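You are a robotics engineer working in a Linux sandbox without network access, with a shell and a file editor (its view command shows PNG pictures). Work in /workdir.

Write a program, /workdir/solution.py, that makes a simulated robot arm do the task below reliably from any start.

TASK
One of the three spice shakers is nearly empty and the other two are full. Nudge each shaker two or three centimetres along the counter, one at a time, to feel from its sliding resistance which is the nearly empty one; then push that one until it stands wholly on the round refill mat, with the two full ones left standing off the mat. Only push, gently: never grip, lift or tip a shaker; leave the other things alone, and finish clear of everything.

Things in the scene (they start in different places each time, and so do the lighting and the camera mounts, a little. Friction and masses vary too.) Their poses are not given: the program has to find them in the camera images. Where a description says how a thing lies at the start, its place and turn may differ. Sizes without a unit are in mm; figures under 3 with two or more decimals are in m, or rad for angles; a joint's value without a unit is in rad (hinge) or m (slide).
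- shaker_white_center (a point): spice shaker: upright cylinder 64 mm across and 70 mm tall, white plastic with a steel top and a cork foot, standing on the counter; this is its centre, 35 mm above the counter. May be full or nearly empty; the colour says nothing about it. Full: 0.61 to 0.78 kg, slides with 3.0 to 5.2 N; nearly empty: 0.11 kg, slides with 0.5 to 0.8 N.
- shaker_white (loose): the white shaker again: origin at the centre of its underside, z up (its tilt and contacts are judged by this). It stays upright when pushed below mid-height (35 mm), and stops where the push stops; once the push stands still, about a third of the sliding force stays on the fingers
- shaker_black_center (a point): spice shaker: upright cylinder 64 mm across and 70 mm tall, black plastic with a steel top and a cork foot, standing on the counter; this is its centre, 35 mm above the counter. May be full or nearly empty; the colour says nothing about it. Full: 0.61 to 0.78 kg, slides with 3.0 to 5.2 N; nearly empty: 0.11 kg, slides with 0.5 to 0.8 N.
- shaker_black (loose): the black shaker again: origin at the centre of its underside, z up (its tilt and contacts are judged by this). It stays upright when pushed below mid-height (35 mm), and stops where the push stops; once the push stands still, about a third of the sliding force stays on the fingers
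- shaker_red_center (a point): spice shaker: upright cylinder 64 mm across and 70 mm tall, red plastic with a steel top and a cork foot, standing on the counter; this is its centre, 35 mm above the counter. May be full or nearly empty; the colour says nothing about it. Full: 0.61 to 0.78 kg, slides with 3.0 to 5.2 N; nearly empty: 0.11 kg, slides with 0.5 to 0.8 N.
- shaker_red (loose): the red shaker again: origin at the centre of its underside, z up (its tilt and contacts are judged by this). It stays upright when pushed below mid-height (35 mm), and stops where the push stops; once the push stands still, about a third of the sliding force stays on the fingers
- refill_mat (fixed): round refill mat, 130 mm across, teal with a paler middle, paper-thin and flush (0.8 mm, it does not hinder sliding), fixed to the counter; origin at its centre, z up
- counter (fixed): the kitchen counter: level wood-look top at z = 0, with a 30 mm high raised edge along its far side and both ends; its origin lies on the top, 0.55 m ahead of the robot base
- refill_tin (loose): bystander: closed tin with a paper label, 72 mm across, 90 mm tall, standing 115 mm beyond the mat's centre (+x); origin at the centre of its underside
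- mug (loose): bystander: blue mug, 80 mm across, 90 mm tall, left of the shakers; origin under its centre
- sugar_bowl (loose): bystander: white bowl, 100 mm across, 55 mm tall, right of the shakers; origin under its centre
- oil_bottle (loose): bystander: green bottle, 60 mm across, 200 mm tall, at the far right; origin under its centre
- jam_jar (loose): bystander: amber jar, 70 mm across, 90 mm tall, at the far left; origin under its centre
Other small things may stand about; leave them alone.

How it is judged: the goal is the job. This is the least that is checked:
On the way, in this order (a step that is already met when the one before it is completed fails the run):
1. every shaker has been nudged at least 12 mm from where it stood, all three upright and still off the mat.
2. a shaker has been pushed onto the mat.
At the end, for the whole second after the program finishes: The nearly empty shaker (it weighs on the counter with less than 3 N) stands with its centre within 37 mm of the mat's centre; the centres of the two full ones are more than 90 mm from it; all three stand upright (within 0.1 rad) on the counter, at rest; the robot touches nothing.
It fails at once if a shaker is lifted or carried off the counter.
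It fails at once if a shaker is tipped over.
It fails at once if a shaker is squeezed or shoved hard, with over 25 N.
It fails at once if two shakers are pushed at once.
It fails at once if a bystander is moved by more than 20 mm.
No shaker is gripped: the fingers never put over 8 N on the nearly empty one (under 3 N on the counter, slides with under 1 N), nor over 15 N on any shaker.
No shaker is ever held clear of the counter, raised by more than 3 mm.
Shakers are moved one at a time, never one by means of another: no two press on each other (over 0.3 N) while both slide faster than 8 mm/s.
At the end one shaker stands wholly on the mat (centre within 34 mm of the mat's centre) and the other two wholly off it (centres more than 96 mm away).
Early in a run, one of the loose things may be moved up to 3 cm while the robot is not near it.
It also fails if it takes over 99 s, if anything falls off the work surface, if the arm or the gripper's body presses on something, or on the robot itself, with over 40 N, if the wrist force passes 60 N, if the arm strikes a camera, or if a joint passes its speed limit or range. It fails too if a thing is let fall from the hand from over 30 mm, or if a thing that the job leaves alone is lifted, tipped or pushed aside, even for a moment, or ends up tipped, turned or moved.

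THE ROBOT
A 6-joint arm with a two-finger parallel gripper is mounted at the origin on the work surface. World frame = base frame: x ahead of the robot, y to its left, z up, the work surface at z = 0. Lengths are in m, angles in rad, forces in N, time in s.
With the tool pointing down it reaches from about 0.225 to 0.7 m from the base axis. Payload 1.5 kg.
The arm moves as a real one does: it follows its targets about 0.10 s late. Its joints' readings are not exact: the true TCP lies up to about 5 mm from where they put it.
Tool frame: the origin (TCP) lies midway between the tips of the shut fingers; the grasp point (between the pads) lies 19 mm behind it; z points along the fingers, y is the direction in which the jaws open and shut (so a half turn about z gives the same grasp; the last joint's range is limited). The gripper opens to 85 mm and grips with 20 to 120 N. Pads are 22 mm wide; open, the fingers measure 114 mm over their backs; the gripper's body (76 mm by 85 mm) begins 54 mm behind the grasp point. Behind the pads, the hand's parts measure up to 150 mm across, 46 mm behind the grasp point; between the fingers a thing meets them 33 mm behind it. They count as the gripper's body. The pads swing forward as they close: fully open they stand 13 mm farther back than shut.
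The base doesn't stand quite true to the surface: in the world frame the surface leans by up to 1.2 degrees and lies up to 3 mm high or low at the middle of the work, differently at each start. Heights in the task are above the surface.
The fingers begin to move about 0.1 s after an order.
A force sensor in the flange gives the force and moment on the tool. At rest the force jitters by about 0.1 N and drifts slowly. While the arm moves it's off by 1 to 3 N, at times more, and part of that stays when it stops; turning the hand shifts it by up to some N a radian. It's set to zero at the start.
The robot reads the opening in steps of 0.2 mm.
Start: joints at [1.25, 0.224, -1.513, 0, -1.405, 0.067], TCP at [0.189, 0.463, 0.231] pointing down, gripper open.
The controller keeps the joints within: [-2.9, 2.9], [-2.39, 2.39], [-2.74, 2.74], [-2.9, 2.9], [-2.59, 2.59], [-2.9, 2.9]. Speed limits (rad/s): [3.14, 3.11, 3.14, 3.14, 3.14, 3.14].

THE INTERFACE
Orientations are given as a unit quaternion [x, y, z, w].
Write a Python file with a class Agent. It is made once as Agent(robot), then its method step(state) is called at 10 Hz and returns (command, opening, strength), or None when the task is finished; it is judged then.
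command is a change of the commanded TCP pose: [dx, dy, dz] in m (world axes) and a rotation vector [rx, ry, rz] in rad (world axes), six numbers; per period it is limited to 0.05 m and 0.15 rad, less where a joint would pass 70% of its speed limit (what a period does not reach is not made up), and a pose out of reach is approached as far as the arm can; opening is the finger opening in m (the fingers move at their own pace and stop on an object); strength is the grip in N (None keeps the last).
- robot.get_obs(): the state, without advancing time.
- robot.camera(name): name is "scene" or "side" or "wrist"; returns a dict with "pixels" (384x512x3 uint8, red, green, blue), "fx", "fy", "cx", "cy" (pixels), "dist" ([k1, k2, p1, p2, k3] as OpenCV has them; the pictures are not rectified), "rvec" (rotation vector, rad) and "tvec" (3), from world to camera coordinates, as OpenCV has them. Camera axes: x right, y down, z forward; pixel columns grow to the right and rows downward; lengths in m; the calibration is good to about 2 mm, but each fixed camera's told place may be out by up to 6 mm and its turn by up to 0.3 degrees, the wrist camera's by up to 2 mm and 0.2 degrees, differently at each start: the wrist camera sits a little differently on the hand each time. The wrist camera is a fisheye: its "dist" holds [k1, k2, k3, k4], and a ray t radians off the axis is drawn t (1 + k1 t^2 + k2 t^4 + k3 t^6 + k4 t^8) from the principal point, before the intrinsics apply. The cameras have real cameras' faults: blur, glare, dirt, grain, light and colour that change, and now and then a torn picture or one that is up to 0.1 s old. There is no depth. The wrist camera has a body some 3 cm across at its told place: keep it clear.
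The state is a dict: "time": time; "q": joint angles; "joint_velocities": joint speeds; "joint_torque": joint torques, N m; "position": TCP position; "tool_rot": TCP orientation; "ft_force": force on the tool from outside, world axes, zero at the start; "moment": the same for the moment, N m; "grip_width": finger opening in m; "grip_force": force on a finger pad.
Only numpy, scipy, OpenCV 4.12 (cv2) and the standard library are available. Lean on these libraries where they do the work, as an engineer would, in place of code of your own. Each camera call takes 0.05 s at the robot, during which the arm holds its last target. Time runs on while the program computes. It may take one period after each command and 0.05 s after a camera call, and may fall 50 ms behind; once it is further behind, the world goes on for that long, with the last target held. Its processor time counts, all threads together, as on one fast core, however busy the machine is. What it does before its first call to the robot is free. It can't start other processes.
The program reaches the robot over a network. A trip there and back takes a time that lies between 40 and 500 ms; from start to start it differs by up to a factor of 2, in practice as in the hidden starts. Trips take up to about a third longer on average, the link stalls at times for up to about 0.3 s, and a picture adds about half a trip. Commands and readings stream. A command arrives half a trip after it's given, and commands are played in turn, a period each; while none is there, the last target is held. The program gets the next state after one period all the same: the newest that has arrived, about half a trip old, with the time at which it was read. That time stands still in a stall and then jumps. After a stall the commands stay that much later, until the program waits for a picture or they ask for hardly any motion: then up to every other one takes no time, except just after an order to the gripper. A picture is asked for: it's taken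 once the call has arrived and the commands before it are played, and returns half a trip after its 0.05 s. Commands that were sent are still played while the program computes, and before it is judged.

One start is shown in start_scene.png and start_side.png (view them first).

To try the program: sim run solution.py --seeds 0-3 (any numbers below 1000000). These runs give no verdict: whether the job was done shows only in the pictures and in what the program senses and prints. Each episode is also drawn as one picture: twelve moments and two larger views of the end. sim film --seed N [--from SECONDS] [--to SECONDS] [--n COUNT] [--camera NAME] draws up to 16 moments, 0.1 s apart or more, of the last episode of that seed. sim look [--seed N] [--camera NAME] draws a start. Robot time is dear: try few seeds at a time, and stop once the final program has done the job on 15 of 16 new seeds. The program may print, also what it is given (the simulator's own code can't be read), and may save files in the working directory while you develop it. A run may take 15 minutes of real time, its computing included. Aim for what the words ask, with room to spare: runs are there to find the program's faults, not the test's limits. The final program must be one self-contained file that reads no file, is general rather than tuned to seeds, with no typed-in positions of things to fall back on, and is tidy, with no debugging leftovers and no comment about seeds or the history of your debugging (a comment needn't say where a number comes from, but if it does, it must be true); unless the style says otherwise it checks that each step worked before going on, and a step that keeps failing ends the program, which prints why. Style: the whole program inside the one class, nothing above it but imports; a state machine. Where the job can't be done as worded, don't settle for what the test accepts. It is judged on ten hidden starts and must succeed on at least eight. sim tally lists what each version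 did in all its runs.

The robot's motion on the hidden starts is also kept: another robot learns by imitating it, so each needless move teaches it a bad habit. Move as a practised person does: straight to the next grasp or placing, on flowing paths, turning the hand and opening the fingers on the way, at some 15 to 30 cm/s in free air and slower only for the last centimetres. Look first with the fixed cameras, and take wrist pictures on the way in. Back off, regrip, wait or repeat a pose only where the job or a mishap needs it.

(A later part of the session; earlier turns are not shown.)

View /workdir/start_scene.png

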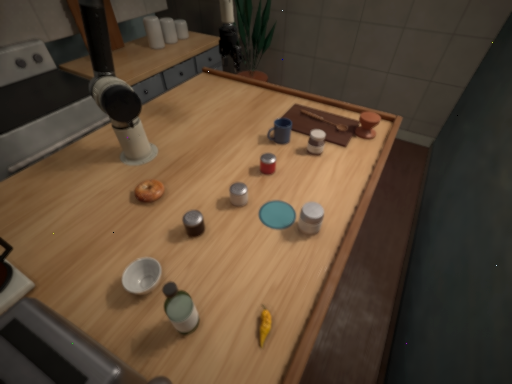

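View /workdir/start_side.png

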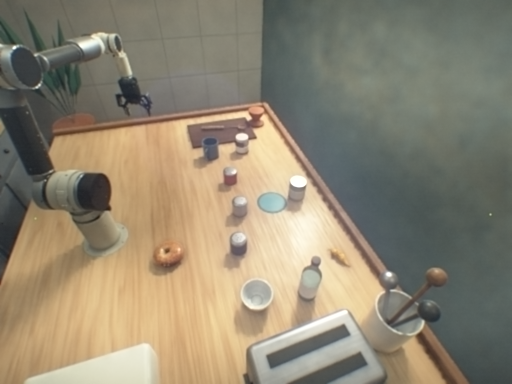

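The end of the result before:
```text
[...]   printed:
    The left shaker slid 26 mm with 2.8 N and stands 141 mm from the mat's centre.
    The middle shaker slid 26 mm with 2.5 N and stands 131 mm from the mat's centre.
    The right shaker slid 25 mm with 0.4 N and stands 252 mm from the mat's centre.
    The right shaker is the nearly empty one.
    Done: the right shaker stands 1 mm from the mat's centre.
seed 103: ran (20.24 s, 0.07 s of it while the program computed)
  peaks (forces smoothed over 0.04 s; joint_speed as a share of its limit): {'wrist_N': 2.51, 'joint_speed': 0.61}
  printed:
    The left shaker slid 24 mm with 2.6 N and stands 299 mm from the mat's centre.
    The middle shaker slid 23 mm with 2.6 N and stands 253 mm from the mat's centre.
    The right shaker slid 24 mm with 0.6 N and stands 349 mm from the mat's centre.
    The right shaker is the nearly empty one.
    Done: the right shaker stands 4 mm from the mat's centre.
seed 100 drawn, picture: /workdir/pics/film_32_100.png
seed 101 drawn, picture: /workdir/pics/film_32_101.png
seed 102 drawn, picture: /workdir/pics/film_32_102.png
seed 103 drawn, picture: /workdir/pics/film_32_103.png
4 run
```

```bash
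cd /workdir; sim run solution.py --seeds 104-109 | grep -v "is the nearly"
```

```text
seed 104: ran (21.83 s, 0.07 s of it while the program computed)
  peaks (forces smoothed over 0.04 s; joint_speed as a share of its limit): {'wrist_N': 3.31, 'joint_speed': 0.58}
  printed:
    The left shaker slid 25 mm with 0.4 N and stands 145 mm from the mat's centre.
    The middle shaker slid 23 mm with 2.9 N and stands 136 mm from the mat's centre.
    The right shaker slid 24 mm with 2.9 N and stands 339 mm from the mat's centre.
    Done: the left shaker stands 1 mm from the mat's centre.
seed 105: ran (20.52 s, 0.13 s of it while the program computed)
  peaks (forces smoothed over 0.04 s; joint_speed as a share of its limit): {'wrist_N': 3.69, 'joint_speed': 0.59}
  printed:
    The left shaker slid 25 mm with 3.4 N and stands 151 mm from the mat's centre.
    The middle shaker slid 26 mm with 0.5 N and stands 155 mm from the mat's centre.
    The right shaker slid 26 mm with 3.4 N and stands 294 mm from the mat's centre.
    Done: the middle shaker stands 2 mm from the mat's centre.
seed 106: ran (23.31 s, 0.12 s of it while the program computed)
  peaks (forces smoothed over 0.04 s; joint_speed as a share of its limit): {'wrist_N': 3.59, 'joint_speed': 0.59}
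  printed:
    The left shaker slid 25 mm with 0.4 N and stands 305 mm from the mat's centre.
    The middle shaker slid 23 mm with 2.7 N and stands 198 mm from the mat's centre.
    The right shaker slid 24 mm with 2.9 N and stands 260 mm from the mat's centre.
    Done: the left shaker stands 1 mm from the mat's centre.
seed 107: ran (21.07 s, 0.08 s of it while the program computed)
  peaks (forces smoothed over 0.04 s; joint_speed as a share of its limit): {'wrist_N': 2.11, 'joint_speed': 0.59}
  printed:
    The left shaker slid 24 mm with 2.7 N and stands 327 mm from the mat's centre.
    The middle shaker slid 26 mm with 0.3 N and stands 200 mm from the mat's centre.
    The right shaker slid 24 mm with 2.6 N and stands 217 mm from the mat's centre.
    Done: the middle shaker stands 1 mm from the mat's centre.
seed 108: ran (21.2 s)
  peaks (forces smoothed over 0.04 s; joint_speed as a share of its limit): {'wrist_N': 3.65, 'joint_speed': 0.41}
  printed:
    The left shaker slid 22 mm with 2.5 N and stands 206 mm from the mat's centre.
    The middle shaker slid 23 mm with 2.7 N and stands 256 mm from the mat's centre.
    The right shaker slid 23 mm with 0.4 N and stands 406 mm from the mat's centre.
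    Done: the right shaker stands 4 mm from the mat's centre.
seed 109: ran (20.64 s, 0.14 s of it while the program computed)
  peaks (forces smoothed over 0.04 s; joint_speed as a share of its limit): {'wrist_N': 2.93, 'joint_speed': 0.62}
  printed:
    The left shaker slid 25 mm with 2.9 N and stands 118 mm from the mat's centre.
    The middle shaker slid 25 mm with 3.1 N and stands 187 mm from the mat's centre.
    The right shaker slid 26 mm with 0.5 N and stands 343 mm from the mat's centre.
    Done: the right shaker stands 4 mm from the mat's centre.
seed 104 drawn, picture: /workdir/pics/film_38_104.png
seed 105 drawn, picture: /workdir/pics/film_38_105.png
seed 106 drawn, picture: /workdir/pics/film_38_106.png
seed 107 drawn, picture: /workdir/pics/film_38_107.png
seed 108 drawn, picture: /workdir/pics/film_38_108.png
seed 109 drawn, picture: /workdir/pics/film_38_109.png
6 run
```

```bash
cd /workdir; sim run solution.py --seeds 110-115 | grep -v "is the nearly"; python3 - <<'E'
import cv2,glob,numpy as np
for name,seeds in (('mA',range(100,108)),('mB',range(108,116))):
    T=[]
    for s in seeds:
        im=cv2.imread(sorted(glob.glob(f'pics/film_*_{s}.png'))[-1])
        a=cv2.resize(im[30:200,70:250],None,fx=1.8,fy=1.8,interpolation=cv2.INTER_CUBIC)
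        b=cv2.resize(im[480:650,970:1150],None,fx=1.8,fy=1.8,interpolation=cv2.INTER_CUBIC)
        w=cv2.resize(im[675:1000,130:474],a.shape[1::-1])
        t=np.hstack([a,b,w]); cv2.putText(t,str(s),(5,25),0,.8,(0,255,0),2); T.append(t)
    cv2.imwrite(name+'.png',np.vstack([np.hstack(T[i:i+2]) for i in range(0,8,2)]))
E
```

View /workdir/mA.png

View /workdir/mB.png

```text
seed 110: ran (22.96 s, 0.13 s of it while the program computed)
  peaks (forces smoothed over 0.04 s; joint_speed as a share of its limit): {'wrist_N': 4.11, 'joint_speed': 0.58}
  printed:
    The left shaker slid 23 mm with 0.3 N and stands 187 mm from the mat's centre.
    The middle shaker slid 23 mm with 2.7 N and stands 131 mm from the mat's centre.
    The right shaker slid 23 mm with 2.8 N and stands 248 mm from the mat's centre.
    Done: the left shaker stands 2 mm from the mat's centre.
seed 111: ran (20.64 s)
  peaks (forces smoothed over 0.04 s; joint_speed as a share of its limit): {'wrist_N': 2.12, 'joint_speed': 0.41}
  printed:
    The left shaker slid 24 mm with 2.7 N and stands 301 mm from the mat's centre.
    The middle shaker slid 23 mm with 0.4 N and stands 137 mm from the mat's centre.
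    The right shaker slid 24 mm with 2.8 N and stands 245 mm from the mat's centre.
    Done: the middle shaker stands 0 mm from the mat's centre.
seed 112: ran (20.47 s, 0.12 s of it while the program computed)
  peaks (forces smoothed over 0.04 s; joint_speed as a share of its limit): {'wrist_N': 2.49, 'joint_speed': 0.47}
  printed:
    The left shaker slid 24 mm with 2.4 N and stands 220 mm from the mat's centre.
    The middle shaker slid 25 mm with 0.3 N and stands 132 mm from the mat's centre.
    The right shaker slid 25 mm with 2.8 N and stands 348 mm from the mat's centre.
    Done: the middle shaker stands 1 mm from the mat's centre.
seed 113: ran (19.28 s, 0.08 s of it while the program computed)
  peaks (forces smoothed over 0.04 s; joint_speed as a share of its limit): {'wrist_N': 4.41, 'joint_speed': 0.57}
  printed:
    The left shaker slid 26 mm with 3.4 N and stands 415 mm from the mat's centre.
    The middle shaker slid 26 mm with 3.2 N and stands 216 mm from the mat's centre.
    The right shaker slid 26 mm with 0.4 N and stands 195 mm from the mat's centre.
    Done: the right shaker stands 2 mm from the mat's centre.
seed 114: ran (23.71 s, 0.11 s of it while the program computed)
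  peaks (forces smoothed over 0.04 s; joint_speed as a share of its limit): {'wrist_N': 2.77, 'joint_speed': 0.58}
  printed:
    The left shaker slid 24 mm with 0.2 N and stands 349 mm from the mat's centre.
    The middle shaker slid 23 mm with 2.4 N and stands 186 mm from the mat's centre.
    The right shaker slid 23 mm with 2.0 N and stands 119 mm from the mat's centre.
    Done: the left shaker stands 1 mm from the mat's centre.
seed 115: ran (19.57 s, 0.06 s of it while the program computed)
  peaks (forces smoothed over 0.04 s; joint_speed as a share of its limit): {'wrist_N': 2.03, 'joint_speed': 0.53}
  printed:
    The left shaker slid 26 mm with 2.6 N and stands 330 mm from the mat's centre.
    The middle shaker slid 25 mm with 2.9 N and stands 186 mm from the mat's centre.
    The right shaker slid 26 mm with 0.4 N and stands 257 mm from the mat's centre.
    Done: the right shaker stands 2 mm from the mat's centre.
seed 110 drawn, picture: /workdir/pics/film_44_110.png
seed 111 drawn, picture: /workdir/pics/film_44_111.png
seed 112 drawn, picture: /workdir/pics/film_44_112.png
seed 113 drawn, picture: /workdir/pics/film_44_113.png
seed 114 drawn, picture: /workdir/pics/film_44_114.png
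seed 115 drawn, picture: /workdir/pics/film_44_115.png
6 run
```

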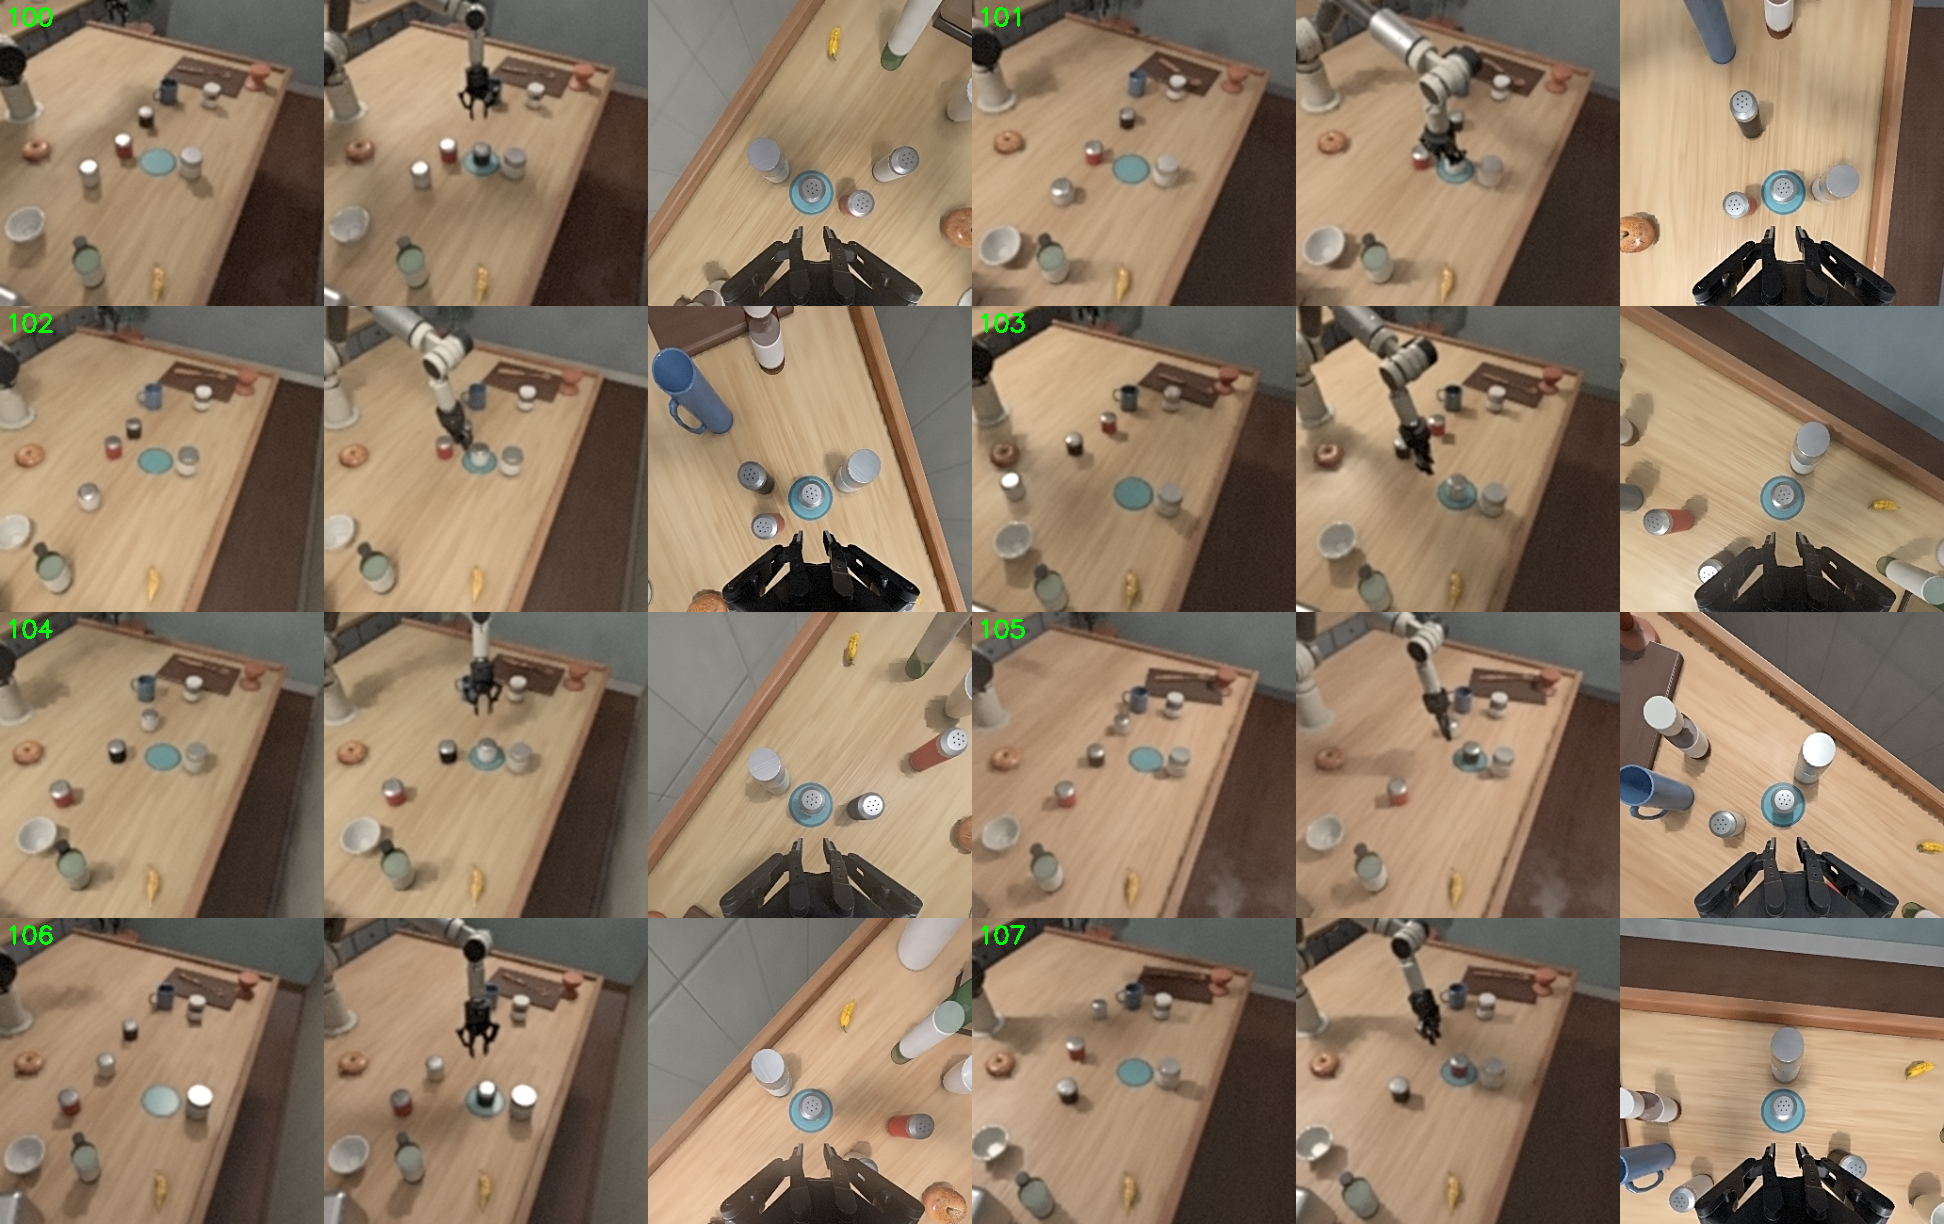

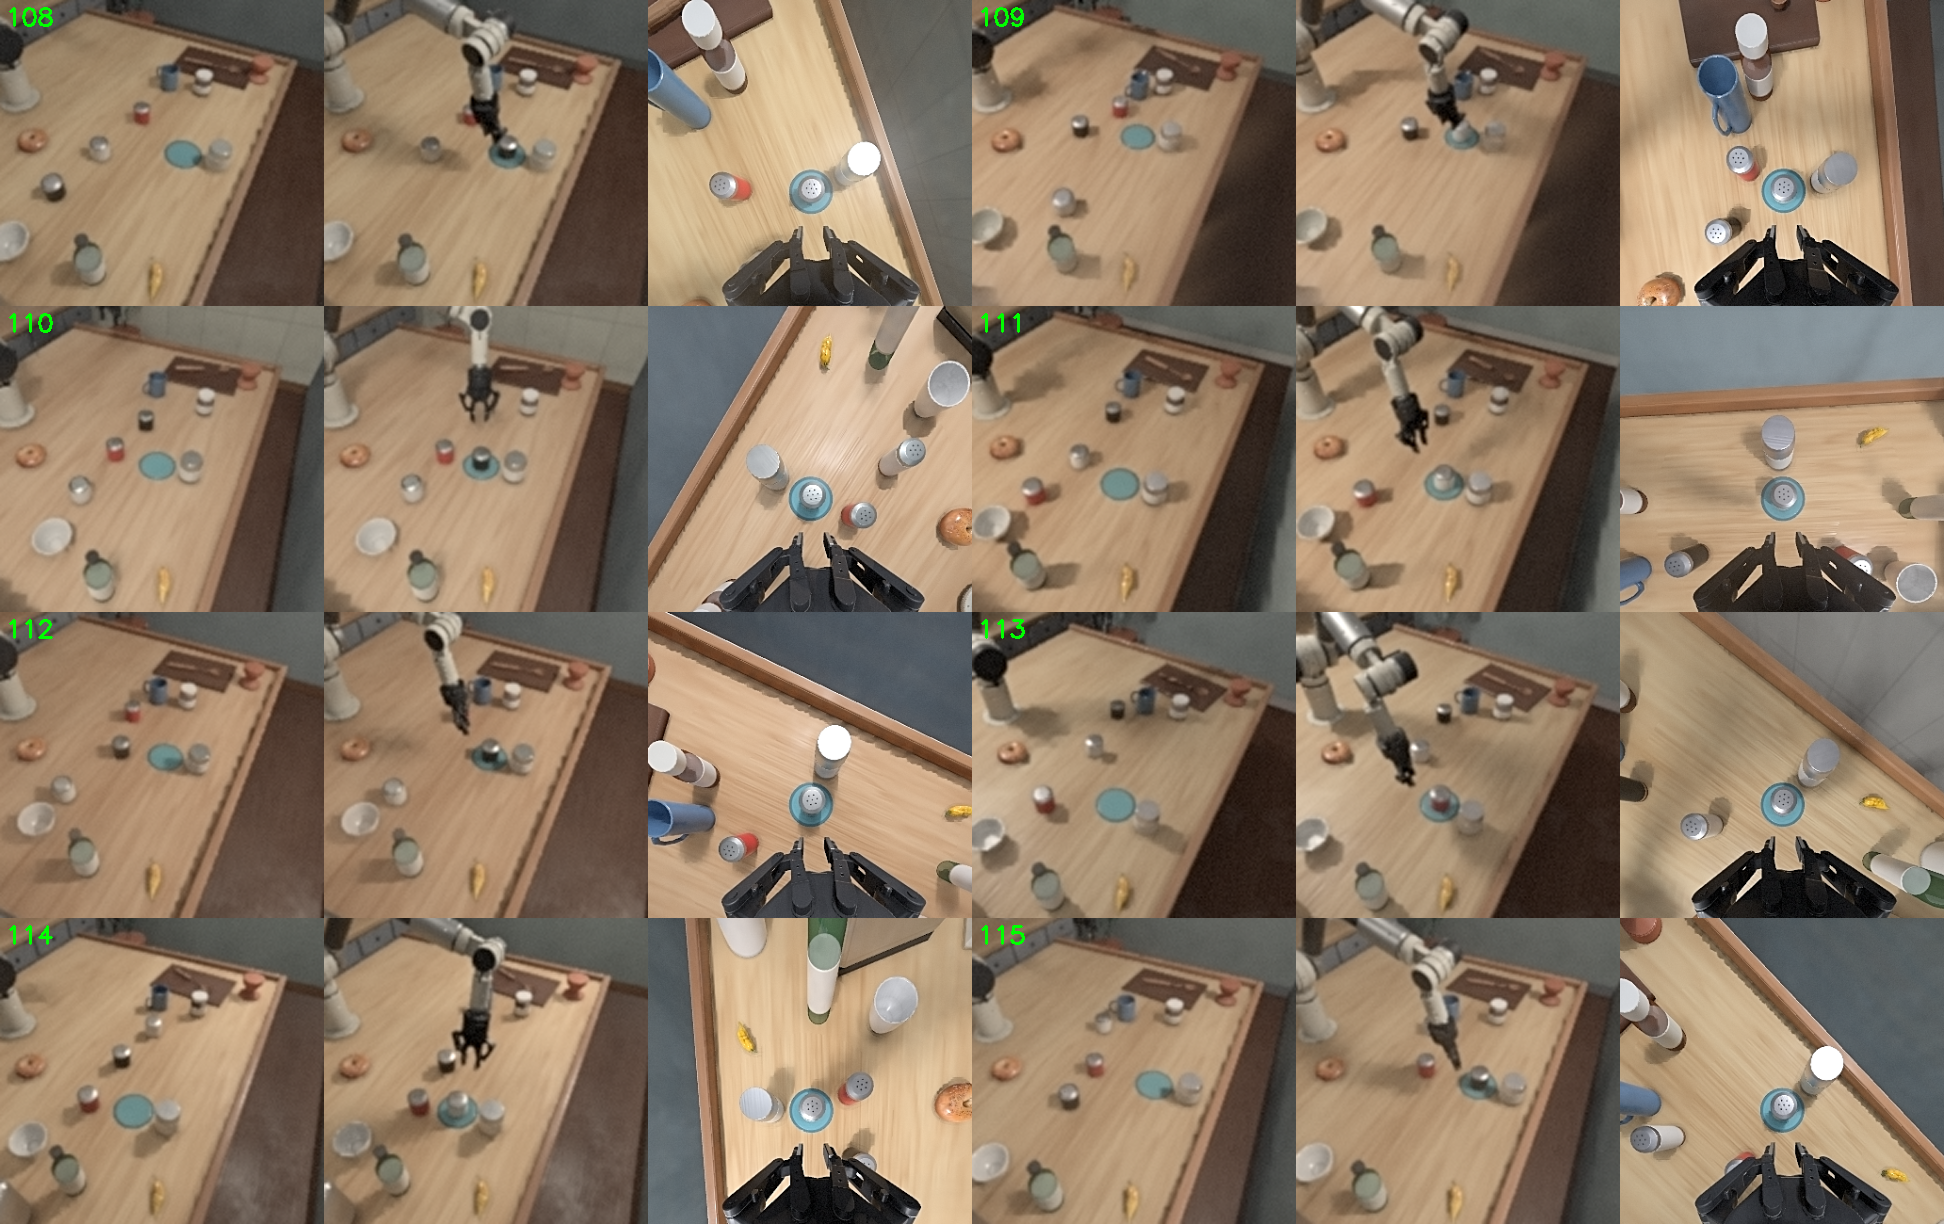

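```bash
cd /workdir; sim tally; mkdir -p dev && mv a[0-9]*.py t[0-9].py v[0-9].py o[67]_*.txt a1.txt mock.* dev.py dev2.py explore.py grab.py hook.txt m*.png w_*.png data dev/ ; rm -rf __pycache__; ls; grep -nE "open\(|pickle|seed|TODO" solution.py; wc -l solution.py
```

```text
version 1, grab.py: 12 runs, on seeds 0-11; peak wrist force 0 N, highest fall 0 mm, largest shift of a thing to be left alone 0 mm
version 2, explore.py: 2 runs, on seeds 1,4; peak wrist force 3 N, highest fall 0 mm, largest shift of a thing to be left alone 25 mm
version 3, dev.py: 2 runs, on seeds 0-1; peak wrist force 2 N, highest fall 0 mm, largest shift of a thing to be left alone 304 mm
version 4, dev.py: 5 runs, on seeds 2-6; peak wrist force 5 N, highest fall 0 mm, largest shift of a thing to be left alone 249 mm
version 5, dev.py: 6 runs, on seeds 5,7-11; peak wrist force 5 N, highest fall 0 mm, largest shift of a thing to be left alone 398 mm
version 6, dev2.py: 1 runs, on seeds 12; peak wrist force 4 N, highest fall 0 mm, largest shift of a thing to be left alone 406 mm
version 7, solution.py as it stands: 16 runs, on seeds 100-115; peak wrist force 5 N, highest fall 0 mm, largest shift of a thing to be left alone 429 mm
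dev
pics
solution.py
start_scene.png
start_side.png
793 solution.py
```

```bash
cd /workdir; python3 - <<'E'
import subprocess,cv2,numpy as np
T=[]
for s in range(100,116):
    o=subprocess.run(f'sim film --seed {s} --n 2 --camera scene',shell=True,capture_output=True,text=True).stdout
    im=cv2.imread(o.split('picture:')[1].split()[0])
    if s==100: print(im.shape)
    h=im.shape[0]; w=h*4//3; a,b=im[:,:w],im[:,w:2*w]
    g=lambda x:cv2.cvtColor(x,cv2.COLOR_BGR2GRAY).astype(np.float32)
    A,B=g(a),g(b); B*=np.median(A)/np.median(B)
    t=np.clip(np.dstack([B,B,A])*1.3,0,255).astype(np.uint8)[int(h*.15):int(h*.95),int(w*.2):int(w*.8)]
    t=cv2.resize(t,(450,450),interpolation=cv2.INTER_CUBIC); cv2.putText(t,str(s),(5,25),0,.8,(0,255,0),2); T.append(t)
cv2.imwrite('dev/diff.png',np.vstack([np.hstack(T[i:i+4]) for i in range(0,16,4)]))
E
```

View /workdir/dev/diff.png

```text
(450, 1200, 3)
```

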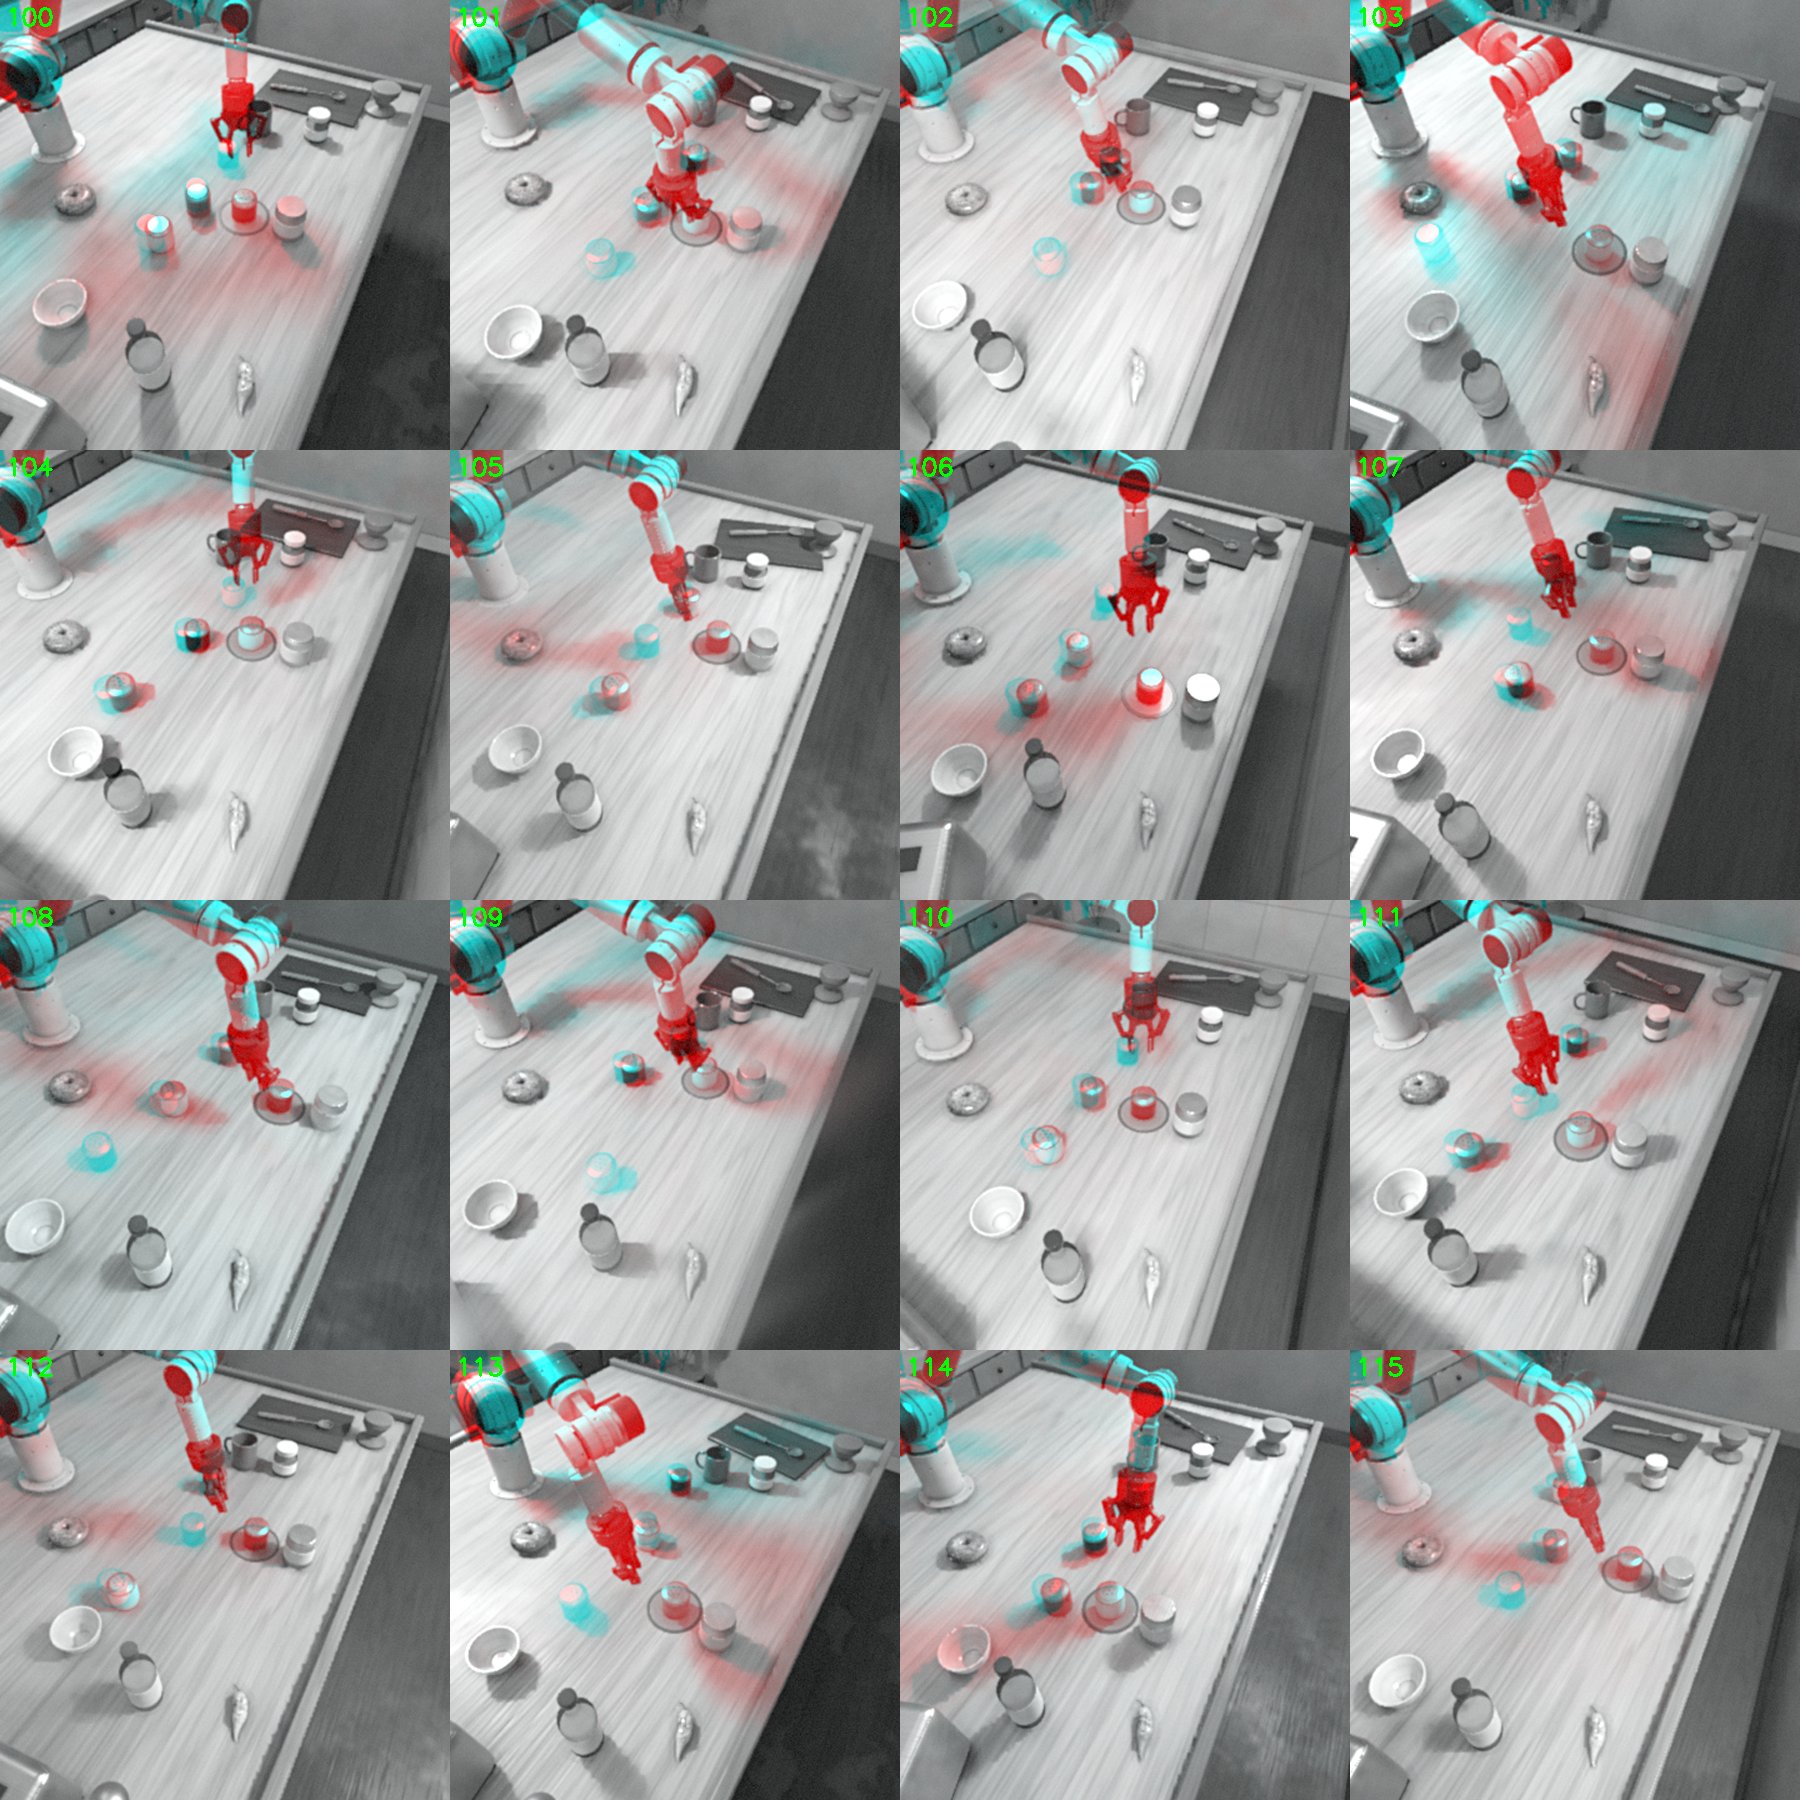

